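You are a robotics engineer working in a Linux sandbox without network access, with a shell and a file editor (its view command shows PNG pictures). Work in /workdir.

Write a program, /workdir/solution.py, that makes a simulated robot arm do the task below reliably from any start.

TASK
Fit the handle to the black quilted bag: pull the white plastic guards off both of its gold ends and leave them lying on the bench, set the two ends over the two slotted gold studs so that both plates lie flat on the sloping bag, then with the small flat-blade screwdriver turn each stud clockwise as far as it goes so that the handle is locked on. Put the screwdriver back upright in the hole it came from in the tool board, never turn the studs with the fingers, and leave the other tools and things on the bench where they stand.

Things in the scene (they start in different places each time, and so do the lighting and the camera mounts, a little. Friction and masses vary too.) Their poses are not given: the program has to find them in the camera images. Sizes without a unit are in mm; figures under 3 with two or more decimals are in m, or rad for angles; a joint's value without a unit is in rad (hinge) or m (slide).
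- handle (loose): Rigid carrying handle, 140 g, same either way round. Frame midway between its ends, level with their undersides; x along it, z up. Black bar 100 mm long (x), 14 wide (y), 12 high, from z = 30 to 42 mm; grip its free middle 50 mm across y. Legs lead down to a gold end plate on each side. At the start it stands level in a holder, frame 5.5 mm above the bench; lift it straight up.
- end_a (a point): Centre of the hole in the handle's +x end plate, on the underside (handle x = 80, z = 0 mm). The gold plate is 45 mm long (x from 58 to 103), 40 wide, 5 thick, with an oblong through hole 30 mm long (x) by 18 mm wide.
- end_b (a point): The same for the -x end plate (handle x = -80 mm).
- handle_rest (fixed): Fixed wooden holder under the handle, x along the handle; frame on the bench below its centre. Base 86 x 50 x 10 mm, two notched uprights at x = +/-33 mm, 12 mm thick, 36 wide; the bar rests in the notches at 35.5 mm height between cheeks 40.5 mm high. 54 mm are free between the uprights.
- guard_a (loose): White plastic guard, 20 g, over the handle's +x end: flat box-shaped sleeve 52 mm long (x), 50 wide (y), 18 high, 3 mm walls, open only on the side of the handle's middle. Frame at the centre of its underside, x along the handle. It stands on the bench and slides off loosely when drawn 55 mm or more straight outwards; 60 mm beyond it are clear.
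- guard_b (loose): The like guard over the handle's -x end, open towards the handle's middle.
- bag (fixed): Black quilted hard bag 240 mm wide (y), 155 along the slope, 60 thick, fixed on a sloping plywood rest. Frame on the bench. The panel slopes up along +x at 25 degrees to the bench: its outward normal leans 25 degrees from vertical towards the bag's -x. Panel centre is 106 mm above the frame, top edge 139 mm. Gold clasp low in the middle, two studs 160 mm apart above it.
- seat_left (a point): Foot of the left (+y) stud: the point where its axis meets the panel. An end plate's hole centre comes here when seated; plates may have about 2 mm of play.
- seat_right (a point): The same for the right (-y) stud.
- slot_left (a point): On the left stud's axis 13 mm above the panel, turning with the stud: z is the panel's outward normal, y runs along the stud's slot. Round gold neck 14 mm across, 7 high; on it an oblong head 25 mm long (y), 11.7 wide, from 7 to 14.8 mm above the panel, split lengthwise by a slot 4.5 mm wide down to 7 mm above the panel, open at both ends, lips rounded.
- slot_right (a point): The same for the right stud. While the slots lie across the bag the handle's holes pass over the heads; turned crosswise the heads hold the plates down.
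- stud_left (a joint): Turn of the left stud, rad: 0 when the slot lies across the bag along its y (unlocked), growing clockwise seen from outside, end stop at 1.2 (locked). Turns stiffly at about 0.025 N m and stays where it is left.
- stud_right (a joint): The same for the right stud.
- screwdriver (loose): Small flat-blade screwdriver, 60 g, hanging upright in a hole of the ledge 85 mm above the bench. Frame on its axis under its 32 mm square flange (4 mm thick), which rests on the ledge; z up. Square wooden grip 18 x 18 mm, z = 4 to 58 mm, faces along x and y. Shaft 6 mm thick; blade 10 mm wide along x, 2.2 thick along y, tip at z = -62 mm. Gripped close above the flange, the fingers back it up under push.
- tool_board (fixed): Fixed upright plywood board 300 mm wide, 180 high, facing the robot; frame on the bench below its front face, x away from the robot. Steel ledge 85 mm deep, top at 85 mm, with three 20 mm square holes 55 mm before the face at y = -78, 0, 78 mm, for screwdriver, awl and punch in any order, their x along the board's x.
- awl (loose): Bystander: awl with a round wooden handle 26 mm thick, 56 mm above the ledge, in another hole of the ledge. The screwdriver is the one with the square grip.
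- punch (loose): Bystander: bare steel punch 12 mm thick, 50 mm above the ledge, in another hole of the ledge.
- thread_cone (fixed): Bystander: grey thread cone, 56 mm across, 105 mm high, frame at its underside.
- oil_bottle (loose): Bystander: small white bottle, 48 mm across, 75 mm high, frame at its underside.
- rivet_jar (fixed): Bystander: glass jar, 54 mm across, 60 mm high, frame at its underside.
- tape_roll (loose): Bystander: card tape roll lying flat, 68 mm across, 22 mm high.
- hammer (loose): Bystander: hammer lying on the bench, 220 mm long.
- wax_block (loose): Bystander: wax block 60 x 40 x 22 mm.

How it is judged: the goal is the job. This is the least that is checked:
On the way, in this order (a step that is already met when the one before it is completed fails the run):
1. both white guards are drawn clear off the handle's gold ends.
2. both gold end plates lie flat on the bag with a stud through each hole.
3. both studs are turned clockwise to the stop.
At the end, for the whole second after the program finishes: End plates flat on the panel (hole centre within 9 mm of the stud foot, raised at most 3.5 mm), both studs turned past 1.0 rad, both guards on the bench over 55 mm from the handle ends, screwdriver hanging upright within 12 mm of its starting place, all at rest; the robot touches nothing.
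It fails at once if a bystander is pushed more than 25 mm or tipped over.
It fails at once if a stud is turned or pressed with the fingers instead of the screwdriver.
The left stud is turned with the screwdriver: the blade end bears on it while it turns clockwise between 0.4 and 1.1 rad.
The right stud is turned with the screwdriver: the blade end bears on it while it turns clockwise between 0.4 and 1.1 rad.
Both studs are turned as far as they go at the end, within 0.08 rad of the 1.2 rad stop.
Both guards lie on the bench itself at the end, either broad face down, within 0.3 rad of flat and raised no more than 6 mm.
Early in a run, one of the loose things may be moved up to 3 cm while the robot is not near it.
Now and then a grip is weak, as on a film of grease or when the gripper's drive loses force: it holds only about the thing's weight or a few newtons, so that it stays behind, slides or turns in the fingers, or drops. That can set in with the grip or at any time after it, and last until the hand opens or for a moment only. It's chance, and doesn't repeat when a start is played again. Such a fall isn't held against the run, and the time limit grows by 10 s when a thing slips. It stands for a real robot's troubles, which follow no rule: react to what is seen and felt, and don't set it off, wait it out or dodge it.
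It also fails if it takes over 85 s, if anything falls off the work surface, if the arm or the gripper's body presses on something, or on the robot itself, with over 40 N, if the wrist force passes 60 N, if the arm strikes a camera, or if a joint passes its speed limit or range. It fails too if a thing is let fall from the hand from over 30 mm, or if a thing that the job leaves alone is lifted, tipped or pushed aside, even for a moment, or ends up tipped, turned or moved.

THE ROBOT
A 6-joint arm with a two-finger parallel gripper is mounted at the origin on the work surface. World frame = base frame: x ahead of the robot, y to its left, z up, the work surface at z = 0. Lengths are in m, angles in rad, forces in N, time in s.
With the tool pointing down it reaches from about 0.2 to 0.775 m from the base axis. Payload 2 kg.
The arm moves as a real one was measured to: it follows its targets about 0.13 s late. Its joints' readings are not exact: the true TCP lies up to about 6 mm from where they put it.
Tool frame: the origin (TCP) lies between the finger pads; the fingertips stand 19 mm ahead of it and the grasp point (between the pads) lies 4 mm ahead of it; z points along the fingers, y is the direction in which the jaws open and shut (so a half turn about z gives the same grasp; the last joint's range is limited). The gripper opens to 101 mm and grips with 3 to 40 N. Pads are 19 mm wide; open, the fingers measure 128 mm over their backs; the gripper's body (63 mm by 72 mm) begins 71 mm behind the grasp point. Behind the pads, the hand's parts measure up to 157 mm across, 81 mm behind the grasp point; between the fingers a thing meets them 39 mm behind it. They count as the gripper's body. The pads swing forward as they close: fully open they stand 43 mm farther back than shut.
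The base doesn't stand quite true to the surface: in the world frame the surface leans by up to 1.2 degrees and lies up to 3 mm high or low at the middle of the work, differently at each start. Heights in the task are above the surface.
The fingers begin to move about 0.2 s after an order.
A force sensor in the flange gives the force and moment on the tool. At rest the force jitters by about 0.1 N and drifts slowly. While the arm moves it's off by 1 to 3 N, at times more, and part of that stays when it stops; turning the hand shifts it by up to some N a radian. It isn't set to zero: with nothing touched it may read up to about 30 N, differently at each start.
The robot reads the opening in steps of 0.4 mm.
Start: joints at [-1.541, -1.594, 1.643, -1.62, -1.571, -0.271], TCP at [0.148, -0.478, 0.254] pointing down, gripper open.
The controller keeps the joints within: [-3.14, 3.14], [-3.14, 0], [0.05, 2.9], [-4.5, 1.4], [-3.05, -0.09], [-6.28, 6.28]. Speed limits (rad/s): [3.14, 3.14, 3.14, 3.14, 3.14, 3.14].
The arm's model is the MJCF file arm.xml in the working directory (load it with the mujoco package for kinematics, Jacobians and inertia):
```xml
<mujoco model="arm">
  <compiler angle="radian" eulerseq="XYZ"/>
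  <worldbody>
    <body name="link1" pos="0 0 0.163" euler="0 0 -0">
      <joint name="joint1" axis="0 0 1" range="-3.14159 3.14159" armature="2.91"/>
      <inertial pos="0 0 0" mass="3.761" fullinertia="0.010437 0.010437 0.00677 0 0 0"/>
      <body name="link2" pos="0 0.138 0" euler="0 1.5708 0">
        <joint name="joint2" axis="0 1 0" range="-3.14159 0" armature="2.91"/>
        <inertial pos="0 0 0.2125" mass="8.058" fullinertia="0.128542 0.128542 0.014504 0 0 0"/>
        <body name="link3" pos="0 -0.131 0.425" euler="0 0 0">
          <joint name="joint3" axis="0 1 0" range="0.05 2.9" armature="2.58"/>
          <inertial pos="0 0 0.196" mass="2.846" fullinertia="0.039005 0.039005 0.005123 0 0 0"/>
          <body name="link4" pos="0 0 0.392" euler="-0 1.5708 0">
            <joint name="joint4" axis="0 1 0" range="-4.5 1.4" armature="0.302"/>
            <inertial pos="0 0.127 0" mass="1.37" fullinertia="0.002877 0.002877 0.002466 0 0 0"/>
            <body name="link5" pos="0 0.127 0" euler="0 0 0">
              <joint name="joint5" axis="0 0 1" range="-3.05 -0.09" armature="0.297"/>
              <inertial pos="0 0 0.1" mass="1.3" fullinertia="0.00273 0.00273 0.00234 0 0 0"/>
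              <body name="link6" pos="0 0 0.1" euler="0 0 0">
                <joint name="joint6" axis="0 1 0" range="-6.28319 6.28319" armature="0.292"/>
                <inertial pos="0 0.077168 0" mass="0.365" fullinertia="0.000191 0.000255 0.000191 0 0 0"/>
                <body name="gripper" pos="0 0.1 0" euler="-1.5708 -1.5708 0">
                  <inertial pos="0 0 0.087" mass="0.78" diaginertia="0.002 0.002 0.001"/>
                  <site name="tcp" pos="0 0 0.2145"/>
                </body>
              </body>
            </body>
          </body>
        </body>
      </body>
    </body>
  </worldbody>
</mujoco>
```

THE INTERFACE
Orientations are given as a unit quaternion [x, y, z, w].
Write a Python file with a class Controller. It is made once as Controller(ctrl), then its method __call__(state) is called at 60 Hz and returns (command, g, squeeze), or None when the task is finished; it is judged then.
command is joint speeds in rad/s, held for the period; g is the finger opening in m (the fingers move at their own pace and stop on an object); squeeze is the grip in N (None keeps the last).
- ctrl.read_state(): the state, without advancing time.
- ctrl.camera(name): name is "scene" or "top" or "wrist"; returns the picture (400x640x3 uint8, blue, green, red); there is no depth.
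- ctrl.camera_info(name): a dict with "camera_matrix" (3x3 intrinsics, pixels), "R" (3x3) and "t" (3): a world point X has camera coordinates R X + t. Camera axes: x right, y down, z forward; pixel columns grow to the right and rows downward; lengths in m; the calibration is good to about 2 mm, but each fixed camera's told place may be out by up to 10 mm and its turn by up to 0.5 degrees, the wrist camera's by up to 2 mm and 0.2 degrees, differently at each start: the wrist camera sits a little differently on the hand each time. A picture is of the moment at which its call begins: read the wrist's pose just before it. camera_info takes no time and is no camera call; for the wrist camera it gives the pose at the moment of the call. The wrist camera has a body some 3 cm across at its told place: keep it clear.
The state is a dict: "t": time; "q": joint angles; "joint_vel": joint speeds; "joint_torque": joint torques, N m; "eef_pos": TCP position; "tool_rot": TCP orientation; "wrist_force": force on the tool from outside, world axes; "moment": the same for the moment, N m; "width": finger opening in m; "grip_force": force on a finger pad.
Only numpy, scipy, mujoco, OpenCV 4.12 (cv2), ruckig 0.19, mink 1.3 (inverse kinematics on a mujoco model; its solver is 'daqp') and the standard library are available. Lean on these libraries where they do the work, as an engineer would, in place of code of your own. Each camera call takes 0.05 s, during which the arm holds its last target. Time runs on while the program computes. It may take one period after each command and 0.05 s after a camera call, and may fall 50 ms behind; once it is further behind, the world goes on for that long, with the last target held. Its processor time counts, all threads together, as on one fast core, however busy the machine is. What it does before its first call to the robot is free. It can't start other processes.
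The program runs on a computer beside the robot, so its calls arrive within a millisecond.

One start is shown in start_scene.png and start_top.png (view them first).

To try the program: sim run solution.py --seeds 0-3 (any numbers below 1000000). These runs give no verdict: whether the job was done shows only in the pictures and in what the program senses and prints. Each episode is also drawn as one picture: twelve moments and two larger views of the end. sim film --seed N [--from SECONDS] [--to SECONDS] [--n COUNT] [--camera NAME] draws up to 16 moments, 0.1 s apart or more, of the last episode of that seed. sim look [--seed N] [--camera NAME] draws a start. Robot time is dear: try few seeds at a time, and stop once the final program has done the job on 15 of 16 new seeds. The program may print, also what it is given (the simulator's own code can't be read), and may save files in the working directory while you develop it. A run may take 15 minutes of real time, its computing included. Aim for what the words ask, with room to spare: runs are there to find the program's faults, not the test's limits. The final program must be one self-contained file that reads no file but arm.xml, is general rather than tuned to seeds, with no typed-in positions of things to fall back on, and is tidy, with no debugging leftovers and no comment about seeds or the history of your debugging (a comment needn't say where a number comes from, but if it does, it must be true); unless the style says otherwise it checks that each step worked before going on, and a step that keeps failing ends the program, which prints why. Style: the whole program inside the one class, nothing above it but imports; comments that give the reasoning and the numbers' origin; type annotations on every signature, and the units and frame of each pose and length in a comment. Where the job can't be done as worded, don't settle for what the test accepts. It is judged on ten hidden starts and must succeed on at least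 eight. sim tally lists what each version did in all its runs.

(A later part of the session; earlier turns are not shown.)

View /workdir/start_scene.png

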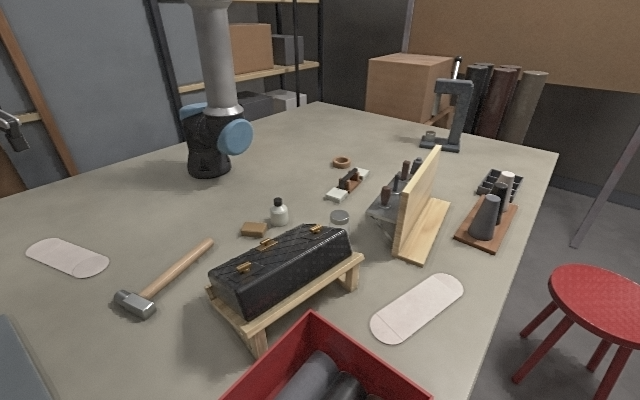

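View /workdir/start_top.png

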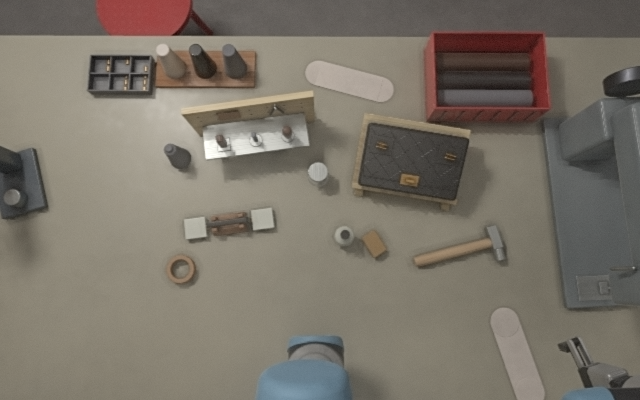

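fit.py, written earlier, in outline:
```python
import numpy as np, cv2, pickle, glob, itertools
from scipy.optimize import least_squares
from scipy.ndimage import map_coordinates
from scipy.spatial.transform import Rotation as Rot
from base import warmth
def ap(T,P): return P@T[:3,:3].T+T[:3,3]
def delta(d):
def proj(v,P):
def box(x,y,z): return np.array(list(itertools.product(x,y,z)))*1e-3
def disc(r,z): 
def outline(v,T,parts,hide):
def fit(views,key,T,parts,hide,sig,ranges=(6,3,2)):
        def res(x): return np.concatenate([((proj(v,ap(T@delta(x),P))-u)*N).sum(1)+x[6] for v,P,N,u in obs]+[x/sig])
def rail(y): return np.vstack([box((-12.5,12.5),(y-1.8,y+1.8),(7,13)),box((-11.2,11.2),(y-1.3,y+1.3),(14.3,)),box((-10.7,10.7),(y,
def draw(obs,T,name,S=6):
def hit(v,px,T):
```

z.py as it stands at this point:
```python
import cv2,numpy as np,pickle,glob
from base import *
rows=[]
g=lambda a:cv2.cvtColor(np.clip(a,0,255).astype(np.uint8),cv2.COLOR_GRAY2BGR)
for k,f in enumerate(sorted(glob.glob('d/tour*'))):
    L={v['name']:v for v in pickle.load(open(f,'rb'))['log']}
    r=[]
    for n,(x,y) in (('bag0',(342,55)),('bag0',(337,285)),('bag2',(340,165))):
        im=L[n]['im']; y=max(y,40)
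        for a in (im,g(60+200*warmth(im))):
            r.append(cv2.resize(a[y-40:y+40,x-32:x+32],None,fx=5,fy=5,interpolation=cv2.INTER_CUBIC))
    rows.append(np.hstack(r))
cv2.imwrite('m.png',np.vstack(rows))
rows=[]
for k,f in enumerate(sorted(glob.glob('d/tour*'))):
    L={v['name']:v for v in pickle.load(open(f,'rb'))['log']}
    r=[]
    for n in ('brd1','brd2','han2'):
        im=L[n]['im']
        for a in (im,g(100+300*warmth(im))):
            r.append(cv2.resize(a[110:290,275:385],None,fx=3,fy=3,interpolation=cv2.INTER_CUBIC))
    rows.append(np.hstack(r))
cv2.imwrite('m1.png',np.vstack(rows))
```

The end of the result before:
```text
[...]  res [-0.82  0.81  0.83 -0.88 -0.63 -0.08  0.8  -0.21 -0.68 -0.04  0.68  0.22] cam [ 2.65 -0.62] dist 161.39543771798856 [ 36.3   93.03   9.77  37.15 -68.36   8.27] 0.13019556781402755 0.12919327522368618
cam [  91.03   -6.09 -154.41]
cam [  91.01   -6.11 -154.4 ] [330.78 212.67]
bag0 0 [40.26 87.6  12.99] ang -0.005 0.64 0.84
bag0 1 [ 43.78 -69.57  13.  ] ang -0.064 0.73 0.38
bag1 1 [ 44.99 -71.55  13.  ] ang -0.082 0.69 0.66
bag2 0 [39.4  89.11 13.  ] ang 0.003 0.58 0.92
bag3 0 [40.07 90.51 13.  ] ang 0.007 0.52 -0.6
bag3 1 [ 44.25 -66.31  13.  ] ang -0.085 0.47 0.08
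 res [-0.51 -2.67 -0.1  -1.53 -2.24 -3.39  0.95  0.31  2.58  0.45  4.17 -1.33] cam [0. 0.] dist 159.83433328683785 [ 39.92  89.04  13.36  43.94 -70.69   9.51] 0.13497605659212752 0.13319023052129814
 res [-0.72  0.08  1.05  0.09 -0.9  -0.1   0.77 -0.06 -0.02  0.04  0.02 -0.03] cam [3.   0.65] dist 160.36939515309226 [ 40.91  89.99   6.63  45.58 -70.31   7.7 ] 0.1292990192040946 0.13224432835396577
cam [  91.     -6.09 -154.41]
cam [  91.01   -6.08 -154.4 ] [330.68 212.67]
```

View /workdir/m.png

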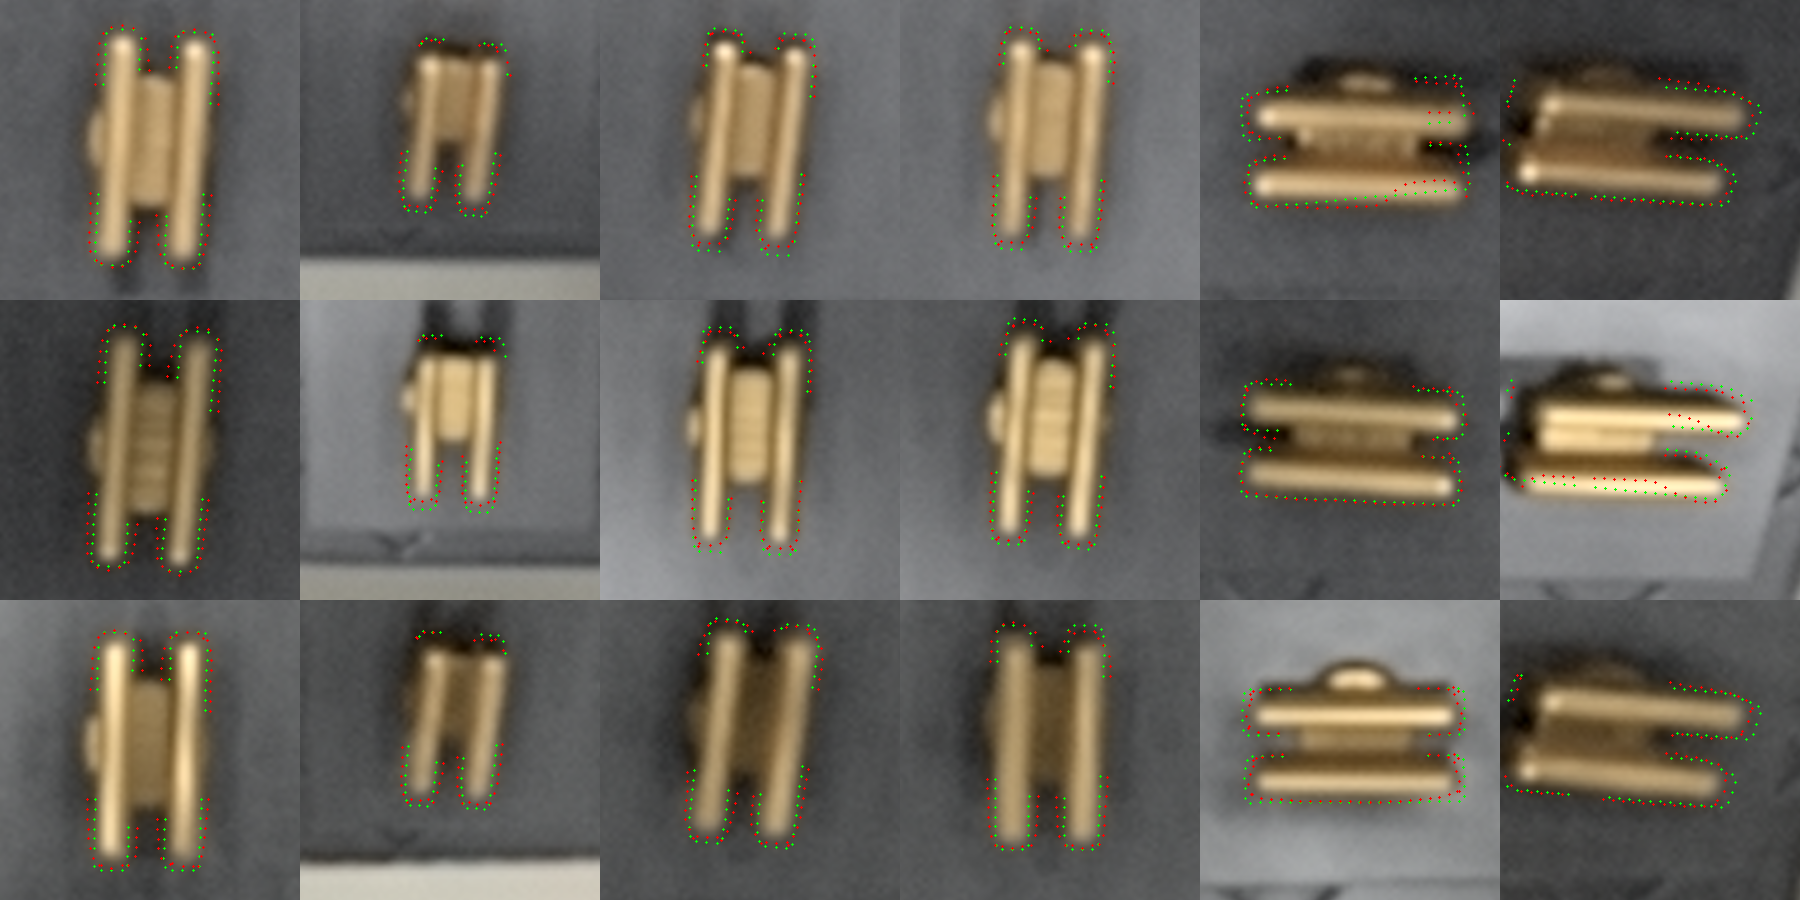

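```bash
cd /workdir; cat > z.py <<'E'
from fit import *
rows=[]
for k,f in enumerate(sorted(glob.glob('d/tour*'))):
    L={v['name']:v for v in pickle.load(open(f,'rb'))['log']}
    r=[]
    for n,(x,y) in (('han1',(170,295)),('han1',(500,295)),('g20',(333,240)),('g0',(333,240))):
        v=L[n];im=v['im']; a=cv2.resize((255*(im[y-40:y+40,x-48:x+48]/255)**.6).astype(np.uint8),None,fx=5,fy=5,interpolation=cv2.INTER_CUBIC)
        Rt=Rot.from_quat(v['st']['tool_rot']).as_matrix();w=v['st']['width']; b=.055*(np.cos(.0576)-np.sqrt(1-(.0576+w/.11)**2))
        for sx in (1,-1):
          for sy in (1,-1):
            u=proj(v,Rt@[.0095*sx,sy*w/2,.019-b]+v['st']['eef_pos']); cv2.circle(a,tuple(((u-[x-48,y-40]+.5)*5).astype(int)),2,(0,0,255),-1)
        r.append(a)
    rows.append(np.hstack(r))
cv2.imwrite('m.png',np.vstack(rows))
E
python z.py
```

View /workdir/m.png

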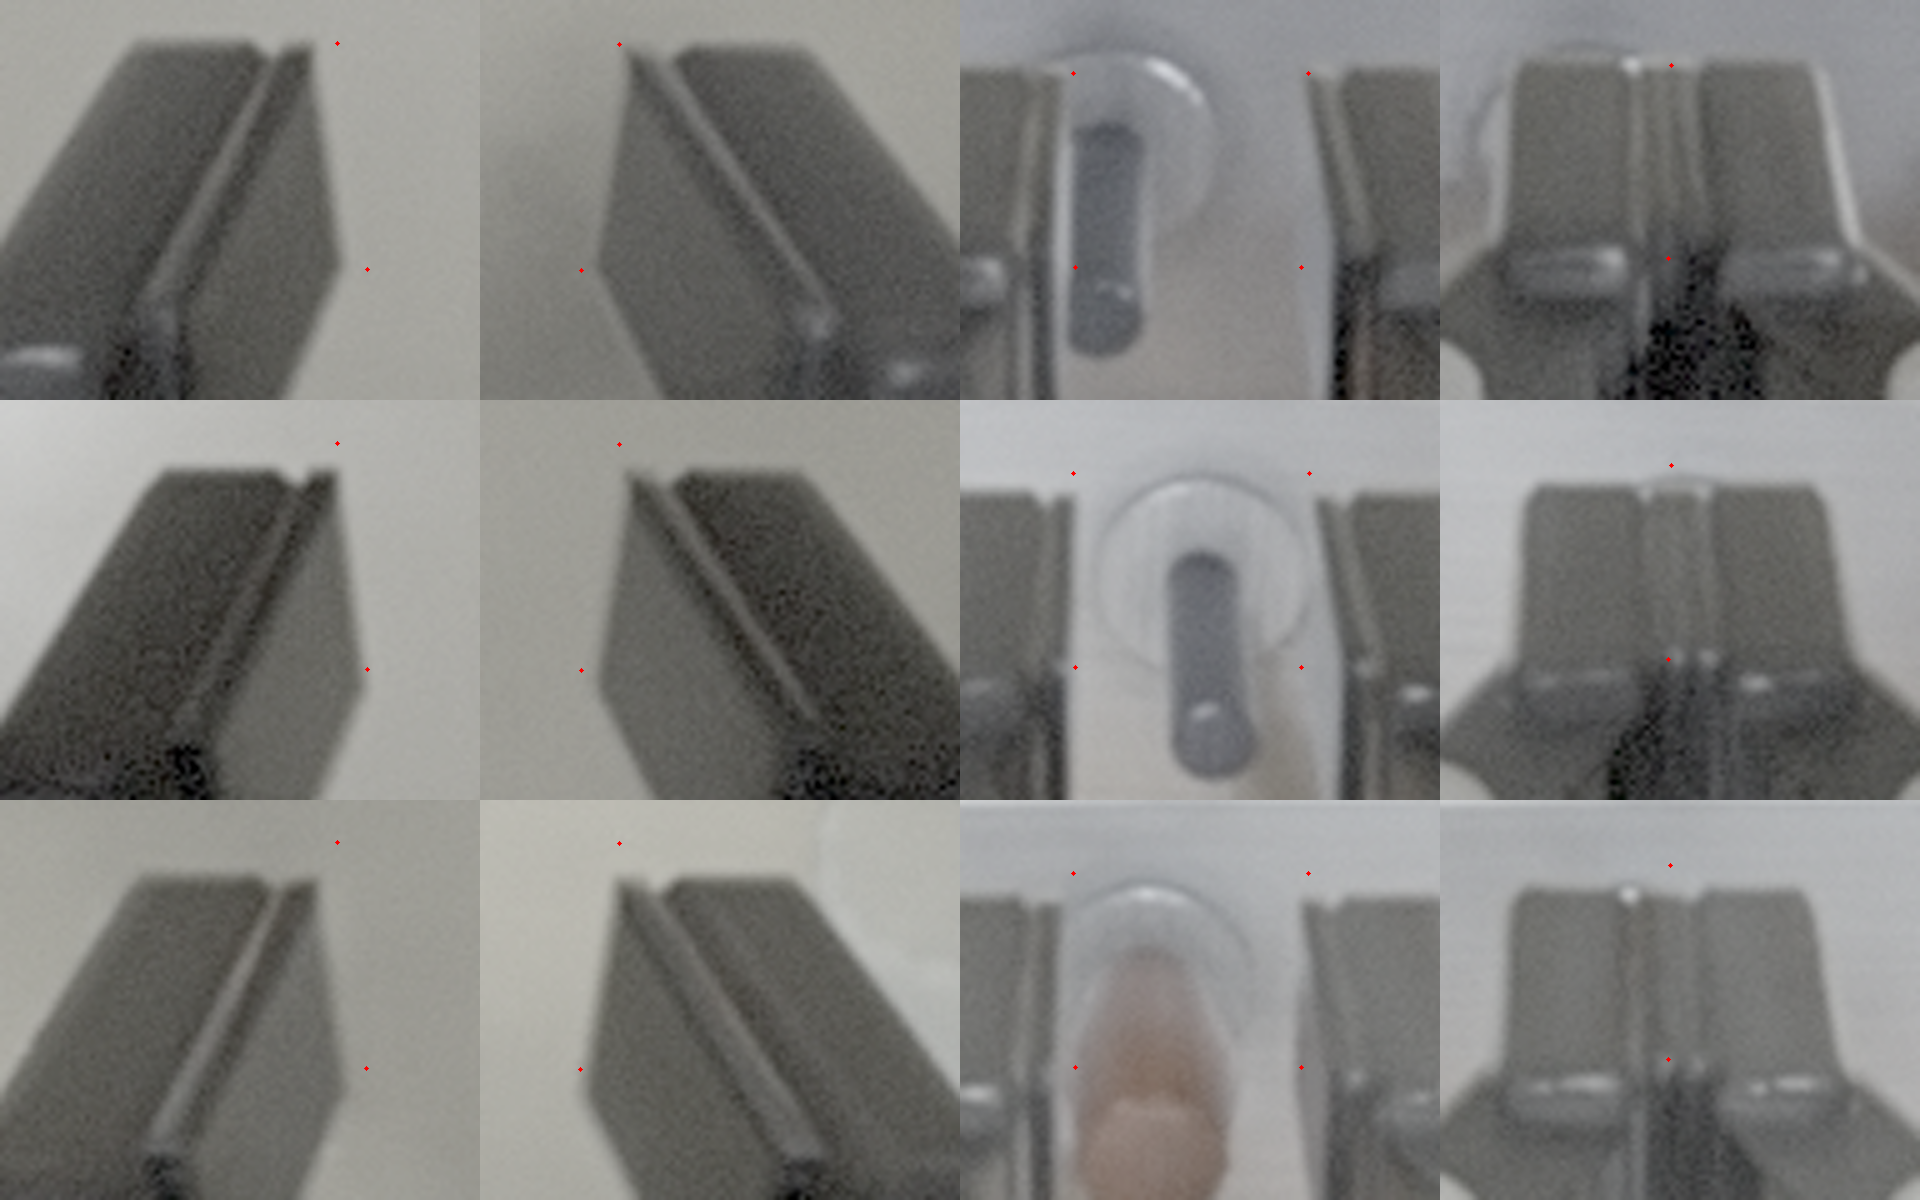

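```bash
cd /workdir; cat > solution.py <<'E'
import itertools
from types import SimpleNamespace
from typing import Any, Generator, Optional, Sequence

import cv2
import mink
import mujoco
import numpy as np
from ruckig import InputParameter, Ruckig, Trajectory
from scipy.ndimage import map_coordinates
from scipy.optimize import least_squares
from scipy.spatial.transform import Rotation


class Controller:
    Steps = Generator[np.ndarray, None, Any]
    View = SimpleNamespace
    DT = 1 / 60
    SLOPE = np.radians(25)
    DOWN = np.diag([1.0, -1.0, -1.0, 1.0])

    class Failed(Exception):
        pass

    def __init__(self, ctrl: Any) -> None:
        cv2.setNumThreads(1)
        model = mujoco.MjModel.from_xml_path("arm.xml")
        self.arm = mink.Configuration(model)
        self.ik_task = mink.FrameTask("tcp", "site", position_cost=1.0, orientation_cost=0.3)
        self.ik_limits = [mink.ConfigurationLimit(model),
                          mink.VelocityLimit(model, {f"joint{i}": 2.6 for i in range(1, 7)})]
        self.ctrl = ctrl
        self.state = ctrl.read_state()
        self.arm.update(np.array(self.state["q"]))
        self.target = self.arm.get_transform_frame_to_world("tcp", "site").as_matrix()
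        self.opening, self.squeeze = 0.101, 20.0
        self.camera_shift = np.zeros(3)
        self.steps = self.job()

    def __call__(self, state: dict) -> Optional[tuple]:
        self.state = state
        try:
            speeds = next(self.steps, None)
        except self.Failed as why:
            print(f"Stopped at {state['t']:.1f} s: {why}")
            return None
        return None if speeds is None else (speeds, self.opening, self.squeeze)

    def say(self, text: str) -> None:
        print(f"{self.state['t']:5.1f} s  {text}")

    # geometry
    @staticmethod
    def pose(x: float = 0, y: float = 0, z: float = 0, rx: float = 0, ry: float = 0, rz: float = 0) -> np.ndarray:
        out = np.eye(4)
        out[:3, :3] = cv2.Rodrigues(np.array([rx, ry, rz], float))[0]
        out[:3, 3] = x, y, z
        return out

    @staticmethod
    def apply(pose: np.ndarray, points: np.ndarray) -> np.ndarray:
        return np.asarray(points) @ pose[:3, :3].T + pose[:3, 3]

    @staticmethod
    def offset(frame: np.ndarray, pose: np.ndarray) -> np.ndarray:
        rel = np.linalg.inv(frame) @ pose
        return np.r_[rel[:3, 3], Rotation.from_matrix(rel[:3, :3]).as_rotvec()]

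    @staticmethod
    def box(x: Sequence[float], y: Sequence[float], z: Sequence[float]) -> np.ndarray:
        return np.array(list(itertools.product(x, y, z))) / 1000

    @staticmethod
    def fingertip(width: float) -> float:
        return 0.019 - 0.055 * (np.cos(0.0576) - np.sqrt(1 - (0.0576 + width / 0.11) ** 2))

    def over(self, frame: np.ndarray, x: float = 0, y: float = 0, z: float = 0) -> np.ndarray:
        return frame @ self.pose(x, y, z) @ self.DOWN

    @staticmethod
    def at_height(pose: np.ndarray, z: float) -> np.ndarray:
        out = pose.copy()
        out[2, 3] = z
        return out

    def tool(self) -> np.ndarray:
        out = np.eye(4)
        out[:3, :3] = Rotation.from_quat(self.state["tool_rot"]).as_matrix()
        out[:3, 3] = self.state["eef_pos"]
        return out

    # motion
    def servo(self, target: np.ndarray) -> np.ndarray:
        self.target = target
        self.ik_task.set_target(mink.SE3.from_matrix(target))
        speeds = mink.solve_ik(self.arm, [self.ik_task], self.DT, "daqp", 1e-8, limits=self.ik_limits)
        self.arm.integrate_inplace(speeds, self.DT)
        return speeds

    def wait(self, seconds: float) -> Steps:
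        wrench = []
        for _ in range(round(seconds / self.DT)):
            yield self.servo(self.target)
            wrench.append(np.r_[self.state["wrist_force"], self.state["moment"]])
        return np.mean(wrench[-5:], axis=0)

    def settle(self) -> Steps:
        for _ in range(40):
            error = self.offset(self.target, self.tool())
            if np.linalg.norm(error[:3]) < 0.0003 and np.linalg.norm(error[3:]) < 0.002:
                break
            yield self.servo(self.target)

    def move(self, *goals: np.ndarray, speed: float = 0.55, limit: Optional[float] = None) -> Steps:
        start, legs, begin, end = self.target, [], 0.0, 0.0
        for a, b in zip((start,) + goals, goals):
            shift = b[:3, 3] - a[:3, 3]
            turn = Rotation.from_matrix(b[:3, :3] @ a[:3, :3].T).as_rotvec()
            length = max(np.linalg.norm(shift), 0.3 * np.linalg.norm(turn), 1e-6)
            plan, profile = InputParameter(1), Trajectory(1)
            plan.current_position, plan.target_position = [0.0], [length]
            plan.max_velocity, plan.max_acceleration, plan.max_jerk = [speed], [1.5], [12.0]
            Ruckig(1).calculate(plan, profile)
            begin = max(end - min(0.25, (end - begin) / 2, profile.duration / 2), 0.0)
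            end = begin + profile.duration
            legs.append((begin, profile, shift / length, turn / length))
        rest = np.array(self.state["wrist_force"])
        for t in np.arange(self.DT, end + self.DT + (0.15 if limit else 0), self.DT):
            target = start.copy()
            for begin, profile, shift, turn in legs:
                s = profile.at_time(min(max(t - begin, 0.0), profile.duration))[0][0]
                target[:3, 3] += s * shift
                target[:3, :3] = cv2.Rodrigues(s * turn)[0] @ target[:3, :3]
            yield self.servo(target)
            if limit and np.linalg.norm(self.state["wrist_force"] - rest) > limit:
                self.target = self.tool()
                yield from self.wait(0.2)
                return True
        return False

    def grip(self, width: float, squeeze: float) -> Steps:
        self.opening, self.squeeze = 0.0, squeeze
        for _ in range(70):
            yield self.servo(self.target)
            if self.state["grip_force"] > 0.8 * squeeze:
                break
        yield from self.wait(0.1)
        self.say(f"grip {self.state['width']:.4f} {self.state['grip_force']:.1f}")
        return abs(self.state["width"] - width) < 0.003 and self.state["grip_force"] > 0.6 * squeeze

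    def release(self, opening: float) -> Steps:
        self.opening = opening
        for _ in range(70):
            yield self.servo(self.target)
            if self.state["width"] > opening - 0.003:
                break

    # vision
    def picture(self, camera: str = "wrist") -> View:
        self.state = self.ctrl.read_state()
        info, tool = self.ctrl.camera_info(camera), self.tool()
        image = self.ctrl.camera(camera)
        rot = np.array(info["R"])
        centre = -rot.T @ info["t"] + (tool[:3, :3] @ self.camera_shift if camera == "wrist" else 0)
        return self.make_view(image, info["camera_matrix"] @ np.c_[rot, -rot @ centre], centre, tool, self.state["width"])

    def make_view(self, image: np.ndarray, matrix: np.ndarray, centre: np.ndarray, tool: np.ndarray, width: float) -> View:
        smooth = cv2.GaussianBlur(image.astype(np.float32), (0, 0), 0.7)
        blue, green, red = cv2.split(cv2.log(smooth + 8))
        return self.View(image=image, matrix=matrix, centre=centre, tool=tool, width=width,
                         warm=red - blue, cool=blue - red, red=red - green, dark=-smooth[..., 1] / 100)

    def look(self, *goals: np.ndarray) -> Steps:
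        yield from self.move(*goals)
        yield from self.settle()
        return self.picture()

    @staticmethod
    def project(view: View, points: np.ndarray) -> np.ndarray:
        h = points @ view.matrix[:, :3].T + view.matrix[:, 3]
        return h[..., :2] / h[..., 2:]

    def onto_plane(self, view: View, pixel: np.ndarray, frame: np.ndarray) -> np.ndarray:
        h = np.linalg.solve(view.matrix @ frame[:, [0, 1, 3]], [*pixel, 1])
        return frame @ self.pose(h[0] / h[2], h[1] / h[2])

    def clear_of_hand(self, view: View, points: np.ndarray) -> np.ndarray:
        to_tool = np.linalg.inv(view.tool)
        eye, p = self.apply(to_tool, view.centre), self.apply(to_tool, points)
        cut = eye + (p - eye) * ((eye[0] - 0.011) / np.maximum(eye[0] - p[:, :1], 1e-6))
        tip = self.fingertip(view.width)
        free = (p[:, 0] > 0.011) | (cut[:, 2] > tip + 0.002) | (abs(cut[:, 1]) < view.width / 2 - 0.003)
        u = self.project(view, points)
        return free & (u[:, 0] > 4) & (u[:, 0] < 635) & (u[:, 1] > 4) & (u[:, 1] < 362)

    def search(self, view: View, plane: np.ndarray, patches: Sequence[tuple], span: float, yaws: Sequence[float],
               cell: float, bench: float) -> tuple[np.ndarray, float]:
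        warm = (view.warm - bench) / 0.16
        warm[cv2.dilate((warm < -2.8).astype(np.uint8), np.ones((5, 5))) > 0] = 0
        warm = np.clip(warm, -1, 1)
        nx, ny = (int(max(abs(p[i]) + p[i + 2] / 2 for p in patches) / 1000 / cell) for i in (0, 1))
        gx, gy = np.meshgrid(np.arange(-nx, nx + 1) * cell, np.arange(-ny, ny + 1) * cell)
        pattern = np.zeros(gx.shape, np.float32)
        for x, y, lx, ly, value in patches:
            cover = (np.clip((lx / 2000 - abs(gx - x / 1000)) / cell + 0.5, 0, 1)
                     * np.clip((ly / 2000 - abs(gy - y / 1000)) / cell + 0.5, 0, 1))
            pattern += cover * (value - pattern)
        n = int(span / cell)
        grid = np.array([[cell, 0, -(n + nx) * cell], [0, cell, -(n + ny) * cell], [0, 0, 0], [0, 0, 1]])
        best, best_score = plane, -np.inf
        for yaw in yaws:
            turned = plane @ self.pose(rz=yaw)
            flat = cv2.warpPerspective(warm, view.matrix @ turned @ grid, (2 * (n + nx) + 1, 2 * (n + ny) + 1),
                                       flags=cv2.INTER_LINEAR | cv2.WARP_INVERSE_MAP)
            cost, _, (i, j), _ = cv2.minMaxLoc(cv2.matchTemplate(flat, pattern, cv2.TM_SQDIFF))
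            score = 1 - cost / np.sum(pattern ** 2)
            if score > best_score:
                best, best_score = turned @ self.pose((i - n) * cell, (j - n) * cell), score
        return best, best_score

    def blob(self, view: View, mask: np.ndarray, frame: np.ndarray, reach: float, area: tuple[int, int]) -> Optional[np.ndarray]:
        _, _, stats, centres = cv2.connectedComponentsWithStats(mask.astype(np.uint8))
        found = [self.onto_plane(view, c, frame) for c, s in zip(centres[1:], stats[1:]) if area[0] < s[4] < area[1]]
        gaps = [np.linalg.norm(f[:3, 3] - frame[:3, 3]) for f in found]
        return found[np.argmin(gaps)] if found and min(gaps) < reach else None

    def outline(self, view: View, pose: np.ndarray, parts: list, covers: list) -> tuple[np.ndarray, np.ndarray]:
        hulls = []
        for corners in parts + covers:
            pixels = self.project(view, self.apply(pose, corners)).astype(np.float32)
            order = cv2.convexHull(pixels, returnPoints=False)[:, 0]
            hulls.append((corners[order], pixels[order]))
        points, normals = [], []
        for k, (corners, pixels) in enumerate(hulls[:len(parts)]):
            others = [h[1] for j, h in enumerate(hulls) if j != k]
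            for i in range(len(corners)):
                side = pixels[i] - pixels[i - 1]
                length = np.linalg.norm(side)
                count = min(round(length / 2), 30)
                for s in (np.arange(count) + 0.5) / max(count, 1):
                    pixel = (pixels[i - 1] + s * side).tolist()
                    if all(cv2.pointPolygonTest(hull, pixel, True) < -1.5 for hull in others):
                        points.append(corners[i - 1] + s * (corners[i] - corners[i - 1]))
                        normals.append((side[1] / length, -side[0] / length))
        return np.reshape(points, (-1, 3)), np.reshape(normals, (-1, 2))

    def fit(self, views: list, channel: str, guess: np.ndarray, parts: list, covers: list, sigma: Sequence[float],
            reaches: Sequence[int] = (8, 4, 3), contrast: float = 0.02, swell: float = 1.0, on_hand: bool = False) -> tuple[np.ndarray, float]:
        sigma = np.r_[sigma, swell]
        x = np.zeros(7)
        for reach in reaches:
            edges, tried = [], 0
            for view in views:
                pose = guess @ self.pose(*x[:6])
                points, normals = self.outline(view, pose, parts, covers)
                if not on_hand:
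                    seen = self.clear_of_hand(view, self.apply(pose, points))
                    points, normals = points[seen], normals[seen]
                pixels = self.project(view, self.apply(pose, points))
                along = np.arange(-reach - 0.5, reach + 0.6, 0.5)
                probes = pixels[:, None] + along[:, None] * normals[:, None]
                values = map_coordinates(getattr(view, channel), [probes[..., 1], probes[..., 0]], order=1, mode="nearest")
                fall = values[:, :-2] - values[:, 2:]
                steepest = fall.max(axis=1)
                weight = np.clip(fall - 0.6 * steepest[:, None], 0, None) ** 2 + 1e-12
                pixels += normals * (weight @ along[1:-1] / weight.sum(axis=1))[:, None]
                strong = steepest > contrast
                edges.append((view, points[strong], normals[strong], pixels[strong]))
                tried += len(points)
            if sum(len(e[1]) for e in edges) < 12:
                return guess, 0.0

            def misfit(x: np.ndarray) -> np.ndarray:
                pose = guess @ self.pose(*x[:6])
                gaps = [np.sum((self.project(v, self.apply(pose, p)) - u) * n, axis=1) + x[6] for v, p, n, u in edges]
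                return np.concatenate(gaps + [x / sigma])

            result = least_squares(misfit, x, loss="soft_l1", f_scale=0.5, x_scale=sigma, max_nfev=10)
            x = result.x
        self.last_fit = (edges, guess @ self.pose(*x[:6]), x[6])
        return guess @ self.pose(*x[:6]), np.sum(abs(result.fun[:-7]) < 1.0) / tried

    # finding things
    def calibrate_wrist_camera(self) -> None:
        view = self.picture()
        half, tip = 500 * view.width + 0.5, 1000 * self.fingertip(view.width)
        parts = [self.box((-9.5, 9.5), (s * half, s * (half + 13)), (tip - 25, tip)) for s in (1, -1)]
        covers = [self.box((-12, 12), (s * (half + 12), s * (half + 30)), (tip - 40, tip + 3)) for s in (1, -1)]
        covers += [self.box((-12, 12), (-70, 70), (tip - 40, tip - 27))]
        seen, quality = self.fit([view], "dark", view.tool, parts, covers, (0.003, 0.003, 0.003, 1e-5, 1e-5, 1e-5),
                                 reaches=(10, 4, 3), contrast=0.05, swell=1e-3, on_hand=True)
        self.camera_shift = -self.offset(view.tool, seen)[:3]
        self.say(f"camera {self.camera_shift * 1000} q {quality:.2f}")

    def survey(self) -> tuple[np.ndarray, np.ndarray, np.ndarray]:
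        view = self.picture("top")
        self.bench = float(np.median(view.warm[100:330, 100:540]))
        facing = np.radians(np.arange(-60, 61, 5))
        found = []
        for name, z, patches, yaws in (
                ("bag", 0.106, [(0, 0, 165, 262, 1), (0, 0, 140, 240, -1), (35, 80, 14, 25, 1), (35, -80, 14, 25, 1), (-40, 0, 28, 44, 1)], facing),
                ("tool board", 0.085, [(0, 0, 220, 300, 0), (20, 0, 40, 300, 1), (-42.5, 0, 85, 240, -1)], facing),
                ("handle", 0.018, self.GUARDED, np.radians(np.arange(-180, 0, 5)))):
            pose, score = self.search(view, self.pose(0.5, 0, z), patches, 0.4, yaws, 0.005, self.bench)
            self.say(f"{name} {pose[:3, 3]} {np.degrees(self.offset(np.eye(4), pose)[5]):.0f} {score:.2f}")
            if score < 0.2:
                raise self.Failed(f"the {name} is not to be seen")
            found.append(pose)
        return tuple(found)

    GUARDED = [(0, 0, 240, 76, 0), (0, 0, 86, 50, 1), (0, 0, 110, 14, -0.5), (81, 0, 52, 50, -1), (-81, 0, 52, 50, -1)]

    def fit_stud(self, view: View, guess: np.ndarray) -> Optional[np.ndarray]:
        start = self.blob(view, view.warm > 0.25, guess, 0.035, (250, 2000))
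        if start is None:
            return None
        rails = [np.vstack([self.box((-12.5, 12.5), (y - 1.8, y + 1.8), (-6, 0)),
                            self.box((-11.2, 11.2), (y - 1.3, y + 1.3), (1.3,)),
                            self.box((-10.7, 10.7), (y,), (1.8,))]) for y in (4.05, -4.05)]
        neck = np.array([(7 * np.cos(a), 7 * np.sin(a), z) for a in np.arange(16) * np.pi / 8 for z in (-13, -6)]) / 1000
        slot, quality = self.fit([view], "warm", start, rails, [neck], (0.01, 0.01, 1e-5, 1e-5, 1e-5, 0.3), reaches=(3, 3, 2))
        self.say(f"stud q {quality:.2f}")
        return slot if quality > 0.4 else None

    def measure_studs(self, bag: np.ndarray) -> Steps:
        seat = bag @ self.pose(ry=-self.SLOPE) @ self.pose(0.039, rz=-np.pi / 2)
        sightings = []
        for x, z, sides in ((0.025, 0.11, (1, -1)), (0.08, 0.11, (1,)), (-0.08, 0.11, (-1,))):
            view = yield from self.look(self.over(seat, x, 0, z))
            for side in sides:
                slot = self.fit_stud(view, seat @ self.pose(0.08 * side, 0, 0.013))
                if slot is None:
                    raise self.Failed("a stud is not to be seen")
                sightings.append((view, side, slot))
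            sigma = np.array([0.03, 0.03, 0.01, 1e-5, 0.01, 0.2])

            def misfit(x: np.ndarray) -> np.ndarray:
                pose = seat @ self.pose(*x)
                gaps = [self.project(v, self.apply(pose, (0.08 * s, 0, 0.013))) - self.project(v, p[:3, 3]) for v, s, p in sightings]
                return np.concatenate(gaps + [0.5 * x / sigma])

            result = least_squares(misfit, np.zeros(6), x_scale=sigma)
            seat = seat @ self.pose(*result.x)
            self.say(f"seat {result.x*1000} {result.fun[:-6]}")
        slots = {}
        for view, side, slot in sightings[2:]:
            centre = self.onto_plane(view, self.project(view, slot[:3, 3]), seat @ self.pose(z=0.013))
            slots[side] = centre @ self.pose(rz=self.offset(seat, slot)[5])
            self.say(f"slot {self.offset(seat, slots[side]) * 1000}")
        return seat, slots

    def fit_guard(self, views: list, guess: np.ndarray, side: int, span: float) -> tuple[np.ndarray, float]:
        top, _ = self.search(views[-1], guess @ self.pose(z=0.018), [(0, 0, 60, 64, 0), (0, 0, 52, 50, -1)], span,
                             (0.0,), 0.002, self.bench)
        handle = self.box((-24 * side, -70 * side), (-10, 10), (5, 48))
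        guard, quality = self.fit(views, "cool", top @ self.pose(z=-0.018), [self.box((-26, 26), (-25, 25), (0, 18))], [handle],
                        (0.01, 0.01, 0.005, 1e-5, 1e-5, 0.2), contrast=0.012)
        self.say(f"guard {self.offset(guess, guard) * 1000} q {quality:.2f}")
        return guard, quality

    def fit_handle(self, views: list, guess: np.ndarray, sigma: Sequence[float], reaches: Sequence[int] = (10, 5, 3)) -> tuple[np.ndarray, float]:
        plates = [self.box((58 * s, 103 * s), (-20, 20), (0, 5)) for s in (1, -1)]
        covers = [self.box((-52, 52), (-8, 8), (30, 42))] + [self.box((44 * s, 62 * s), (-9, 9), (0, 42)) for s in (1, -1)]
        handle, quality = self.fit(views, "warm", guess, plates, covers, sigma, reaches, contrast=0.04)
        self.say(f"handle {self.offset(guess, handle) * 1000} q {quality:.2f}")
        return handle, quality

    def fit_screwdriver(self, views: list, guess: np.ndarray) -> tuple[np.ndarray, float]:
        start = self.blob(views[-1], views[-1].red > 0.17, guess @ self.pose(z=0.036), 0.03, (400, 5000))
        if start is None:
            return guess, 0.0
        pose, quality = self.fit(views, "red", start @ self.pose(z=-0.036), [self.box((-9, 9), (-9, 9), (4, 58))], [],
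                        (0.01, 0.01, 0.005, 0.005, 0.005, 0.1), contrast=0.02, swell=0.3)
        self.say(f"driver {self.offset(guess, pose) * 1000} q {quality:.2f}")
        return pose, quality

    # job
    def pull_guards(self, handle: np.ndarray) -> Steps:
        self.opening = 0.064
        overview = yield from self.look(self.at_height(self.over(handle, 0.03), 0.22), self.over(handle, 0.04, 0, 0.125))
        top, score = self.search(overview, handle, self.GUARDED, 0.045, np.radians(np.arange(-12, 13, 1.5)), 0.002, self.bench)
        self.say(f"guarded {self.offset(handle, top) * 1000} {score:.2f}")
        handle = top @ self.pose(z=-0.018)
        for side in (1, -1):
            guard = handle @ self.pose(0.081 * side)
            view = yield from self.look(self.over(guard, 0, 0, 0.08))
            guard, quality = self.fit_guard([overview, view], guard, side, 0.015)
            z = 0.005 + self.fingertip(0.05)
            yield from self.move(self.over(guard, 0, 0, z + 0.012))
            yield from self.move(self.over(guard, 0, 0, z), speed=0.05, limit=10)
            yield from self.grip(0.05, 15)
            yield from self.move(self.over(guard, 0.06 * side, 0, z + 0.001), speed=0.12, limit=15)
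            yield from self.release(0.064)
            view = yield from self.look(self.over(guard, 0.06 * side, 0, 0.08))
            self.fit_guard([view], guard @ self.pose(0.06 * side), side, 0.015)
        return handle @ self.pose(z=0.0055)

    def mount_handle(self, handle: np.ndarray, seat: np.ndarray) -> Steps:
        view = yield from self.look(self.over(handle, 0.03, 0, 0.115))
        handle, quality = self.fit_handle([view], handle, (0.01, 0.01, 0.01, 1e-5, 0.005, 0.1))
        self.opening = 0.034
        yield from self.move(self.over(handle, 0, 0, 0.08), self.over(handle, 0, 0, 0.05))
        yield from self.move(self.over(handle, 0, 0, 0.037), speed=0.05, limit=10)
        yield from self.grip(0.014, 40)
        held = np.linalg.inv(self.tool()) @ handle
        view = yield from self.look(self.over(handle, 0, 0, 0.07))
        self.fit_handle([view], view.tool @ held, (0.005, 0.001, 0.005, 1e-3, 0.02, 0.005))
        place = seat @ np.linalg.inv(held)
        view = yield from self.look(self.at_height(self.target, 0.2), place @ self.pose(z=-0.06), place @ self.pose(z=-0.025))
        self.fit_handle([view], view.tool @ held, (0.005, 0.001, 0.005, 1e-3, 0.02, 0.005))
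        hit = yield from self.move(place @ self.pose(z=-0.004), speed=0.025, limit=6)
        if not hit:
            hit = yield from self.move(place @ self.pose(z=0.005), speed=0.008, limit=7)
        self.say(f"placed {hit} {self.offset(seat, self.tool() @ held) * 1000}")
        yield from self.release(0.036)
        self.opening = 0.07
        view = yield from self.look(self.over(seat, 0, 0, 0.08), self.over(seat, 0.025, 0, 0.11))
        self.fit_handle([view], seat, (0.005, 0.005, 0.01, 0.005, 0.02, 0.05))

    def take_screwdriver(self, board: np.ndarray) -> Steps:
        row = board @ self.pose(-0.055, rz=np.pi)
        overview = yield from self.look(self.at_height(self.target, 0.26), self.over(row, 0.02, 0, 0.15))
        fits = [self.fit_screwdriver([overview], row @ self.pose(y=y)) for y in (-0.078, 0, 0.078)]
        driver = max(fits, key=lambda f: f[1])[0]
        self.opening = 0.04
        view = yield from self.look(self.over(driver, 0, 0, 0.1))
        driver, quality = self.fit_screwdriver([overview, view], driver)
        z = 0.0065 + self.fingertip(0.018)
        yield from self.move(self.over(driver, 0, 0, z + 0.01), speed=0.2, limit=12)
        yield from self.move(self.over(driver, 0, 0, z), speed=0.03, limit=6)
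        yield from self.grip(0.018, 40)
        held = np.linalg.inv(self.tool()) @ driver
        yield from self.move(self.over(driver, 0, 0, z + 0.075), speed=0.15, limit=12)
        yield from self.settle()
        self.picture()
        yield from self.look(self.over(driver, 0.07, 0, z + 0.11))
        return driver, held

    def turn_stud(self, slot: np.ndarray, angle: float, held: np.ndarray) -> Steps:
        to_tool = np.linalg.inv(held @ self.pose(z=-0.062))
        yield from self.look(slot @ self.pose(z=0.05) @ to_tool, slot @ self.pose(z=0.008) @ to_tool)
        hit = yield from self.move(slot @ self.pose(z=-0.01) @ to_tool, speed=0.012, limit=4)
        depth = self.offset(slot, self.tool() @ np.linalg.inv(to_tool))[2]
        self.say(f"inserted {hit} {depth * 1000:.1f}")
        if depth < -0.002:
            base = slot @ self.pose(z=depth + 0.001)
            yield from self.move(base @ to_tool)
            rest = yield from self.wait(0.2)
            self.picture()
            turn, rate = 0.0, 0.0
            while turn < 1.65:
                rate = min(rate + 4 * self.DT, 0.9 if turn + angle < 1.2 else 0.25)
                turn += rate * self.DT
                yield self.servo(base @ self.pose(rz=-turn) @ to_tool)
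                torque = (self.state["moment"] - rest[3:]) @ slot[:3, 2]
                if torque > 0.3 or np.linalg.norm(self.state["wrist_force"] - rest[:3]) > 30:
                    break
            self.say(f"turned {turn + angle:.3f} torque {torque:.2f}")
            yield from self.move(base @ self.pose(rz=-turn + 0.15) @ to_tool)
            yield from self.look(base @ self.pose(z=0.03, rz=-turn + 0.15) @ to_tool)
        yield from self.move(self.target @ self.pose(z=-0.03))

    def return_screwdriver(self, home: np.ndarray, held: np.ndarray) -> Steps:
        place = home @ np.linalg.inv(held)
        yield from self.look(self.at_height(self.target, 0.29), place @ self.pose(0.02, 0, -0.16), place @ self.pose(z=-0.075))
        hit = yield from self.move(place @ self.pose(z=-0.055), speed=0.04, limit=6)
        if not hit:
            hit = yield from self.move(place @ self.pose(z=-0.006), speed=0.12, limit=10)
            hit = yield from self.move(place @ self.pose(z=0.004), speed=0.012, limit=4)
            self.say(f"returned {hit} {self.offset(place, self.tool()) * 1000}")
            yield from self.release(0.04)
            view = yield from self.look(self.over(home, 0, 0, 0.1))
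            self.fit_screwdriver([view], home)

    def job(self) -> Steps:
        self.calibrate_wrist_camera()
        bag, board, handle = self.survey()
        seat, slots = yield from self.measure_studs(bag)
        handle = yield from self.pull_guards(handle)
        yield from self.mount_handle(handle, seat)
        home, held = yield from self.take_screwdriver(board)
        for side in (1, -1):
            yield from self.turn_stud(slots[side], -self.offset(seat, slots[side])[5], held)
        yield from self.return_screwdriver(home, held)
        self.say("done")
E
cat > wrap.txt <<'E'

import pickle, builtins, time
Base=Controller
class Controller(Base):
    def __init__(s,c):
        np.set_printoptions(precision=2,suppress=True,linewidth=200)
        s.V=[];s.S=[];s.F=[];s.N=[]
        super().__init__(c)
    def picture(s,camera='wrist'):
        v=super().picture(camera); v.idx=len(s.V)
        s.V.append(dict(image=v.image,matrix=v.matrix,centre=v.centre,tool=v.tool,width=v.width,t=s.state['t'],cam=camera)); return v
    def fit(s,views,ch,guess,parts,covers,*a,**k):
        r=super().fit(views,ch,guess,parts,covers,*a,**k)
        s.F.append(dict(views=[v.idx for v in views],ch=ch,guess=guess,parts=parts,covers=covers,a=a,k=k,pose=r[0],q=r[1])); return r
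    def __call__(s,st):
        r=super().__call__(st)
        s.S.append((st,s.target.copy(),s.opening))
        if r is None or (st['t']>84 and len(s.S)%60==0):
            tag='%05d'%(abs(s.V[1]['centre'][0])*1e7%1e5)
            pickle.dump(dict(V=s.V,S=s.S,F=s.F,attrs={k:v for k,v in s.__dict__.items() if isinstance(v,(float,np.ndarray))}),open('d/r_%s.pkl'%tag,'wb')); print('tag',tag)
        return r
E
cat > go.sh <<'E'
cat solution.py wrap.txt > dev.py; sim run dev.py --seeds $1
E
cat > show.py <<'E'
import sys,pickle,numpy as np,cv2
from solution import Controller as C
c=C.__new__(C); np.set_printoptions(precision=2,suppress=True,linewidth=200)
def load(tag):
    D=pickle.load(open(f'd/r_{tag}.pkl','rb'))
    D['views']=[c.make_view(v['image'],v['matrix'],v['centre'],v['tool'],v['width']) for v in D['V']]
    for k,v in D['attrs'].items(): setattr(c,k,v)
    c.state={'t':0}
    return D
def tile(ims,n,name='m.png'):
    ims=ims+[ims[0]*0]*(-len(ims)%n); cv2.imwrite(name,np.vstack([np.hstack(ims[i:i+n]) for i in range(0,len(ims),n)]))
def plot(D,t0,t1,name='p.png'):
    S=[s for s in D['S'] if t0<=s[0]['t']<=t1]; t=np.array([s[0]['t'] for s in S])
    F=np.array([s[0]['wrist_force'] for s in S]);M=np.array([s[0]['moment'] for s in S]);F-=F[0];M-=M[0]
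    R=S[0][1][:3,:3]
    ch=[('F tool0',F@R),('M tool0',M@R),('w mm, grip',np.array([[s[0]['width']*1e3,s[0]['grip_force']] for s in S])),('pos',np.array([(s[0]['eef_pos']-S[0][0]['eef_pos'])@R*1e3 for s in S]))]
    ims=[]
    for n,a in ch:
        im=np.full((260,1500,3),255,np.uint8); lo,hi=a.min(),a.max()+1e-9
        for x in np.arange(np.ceil(t0),t1,max(1,(t1-t0)//20)): X=int((x-t0)/(t1-t0)*1499); cv2.line(im,(X,0),(X,260),(220,)*3); cv2.putText(im,'%d'%x,(X,255),0,.4,(0,0,0))
        for j in range(a.shape[1]): cv2.polylines(im,[np.c_[(t-t0)/(t1-t0)*1499,245-(a[:,j]-lo)/(hi-lo)*230].astype(np.int32)],False,[(0,0,255),(0,160,0),(255,0,0)][j])
        cv2.putText(im,'%s [%.2f %.2f]'%(n,lo,hi),(5,14),0,.5,(0,0,0)); ims.append(im)
    tile(ims,1,name)
if __name__=='__main__':
    D=load(sys.argv[1]); ims=[v['image'].copy() for v in D['V']]
    for f in D['F']:
        for i in f['views']:
            v=D['views'][i]; P,N=c.outline(v,f['pose'],f['parts'],f['covers'])
            for u in c.project(v,c.apply(f['pose'],P)): cv2.circle(ims[i],tuple(u.round().astype(int).tolist()),0,(0,255,0),-1)
    for i,im in enumerate(ims): cv2.putText(im,'%d t=%.1f'%(i,D['V'][i]['t']),(130,20),0,.6,(0,255,255),2)
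    tile([im[:,120:520] for im in ims],5)
    plot(D,0,D['S'][-1][0]['t'])
E
sh go.sh 26
```

```text
seed 26: ran (54.02 s, 0.1 s of it while the program computed)
  peaks (forces smoothed over 0.04 s; joint_speed as a share of its limit): {'wrist_N': 12.77, 'joint_speed': 0.82}
  printed:
      0.0 s  camera [1.66 0.78 1.97] q 0.93
      0.1 s  bag [ 0.58 -0.23  0.11] -10 0.62
      0.1 s  tool board [0.67 0.18 0.09] 15 0.52
      0.1 s  handle [0.46 0.21 0.02] -100 0.69
      1.7 s  stud q 0.77
      1.7 s  stud q 0.79
      1.7 s  seat [-4.78  5.02 -9.25 -0.   -1.16 -9.29] [ 0.   -0.02  0.    0.03]
      2.5 s  stud q 0.80
      2.5 s  seat [ 0.1   0.11  0.44  0.   -4.13  1.32] [-0.37  0.12 -0.    0.07  0.39 -0.19]
      3.5 s  stud q 0.79
      3.5 s  seat [-0.69 -0.49 -0.81 -0.    8.47  5.95] [-0.35  0.71  1.36  0.62  0.37 -0.14 -1.14 -1.11]
      3.5 s  slot [  79.91    0.22   13.     -0.     -0.   -119.74]
      3.5 s  slot [-80.71  -0.68  13.    -0.    -0.   -35.98]
      5.2 s  guarded [-4.31 11.89  0.    0.    0.   26.18] 0.73
      6.1 s  guard [ 1.16 -0.1   4.65  0.    0.   -2.75] q 0.65
      7.6 s  grip 0.0495 14.3
      9.6 s  guard [ 1.86  0.54 -3.77 -0.   -0.   -1.82] q 0.67
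     10.8 s  guard [-3.48 -1.48 -1.58 -0.   -0.   -3.44] q 0.52
     12.3 s  grip 0.0495 16.0
     14.2 s  guard [-1.36  0.47 -2.87 -0.   -0.   -3.36] q 0.91
     15.3 s  handle [ -1.67   0.14  -3.31   0.   -28.18  -8.14] q 0.81
     17.1 s  grip 0.0126 35.7
     17.8 s  handle [ 0.24  0.31 -0.02 -0.03 -1.62 -4.87] q 0.90
     20.2 s  handle [ 0.48  0.36  4.01 -0.02 -1.07 -0.78] q 0.98
     21.8 s  placed True [ 0.22  0.37  3.55  0.86 -0.85  0.22]
     23.1 s  handle [  1.8   -1.75   6.14   0.42 -34.97  -7.14] q 0.94
     24.8 s  driver [-19.88   0.37  -3.09   0.44   0.12  -0.54] q 0.24
     25.6 s  driver [ 4.93 -0.42 -7.32  0.24  0.01 58.09] q 0.23
     27.4 s  grip 0.0281 34.9
     32.8 s  inserted False -10.0
     36.7 s  turned 1.773 torque -0.03
     41.9 s  inserted False -10.0
     45.6 s  turned 1.690 torque -0.06
     51.5 s  returned True [-0.05 -0.02 -0.24  0.07 -0.19  0.06]
     52.6 s  driver [-1.32  0.4  -2.66  0.16  0.04 34.84] q 0.23
     52.6 s  done
    tag 89096
seed 26 drawn, picture: /workdir/pics/film_5_26.png
1 run
```

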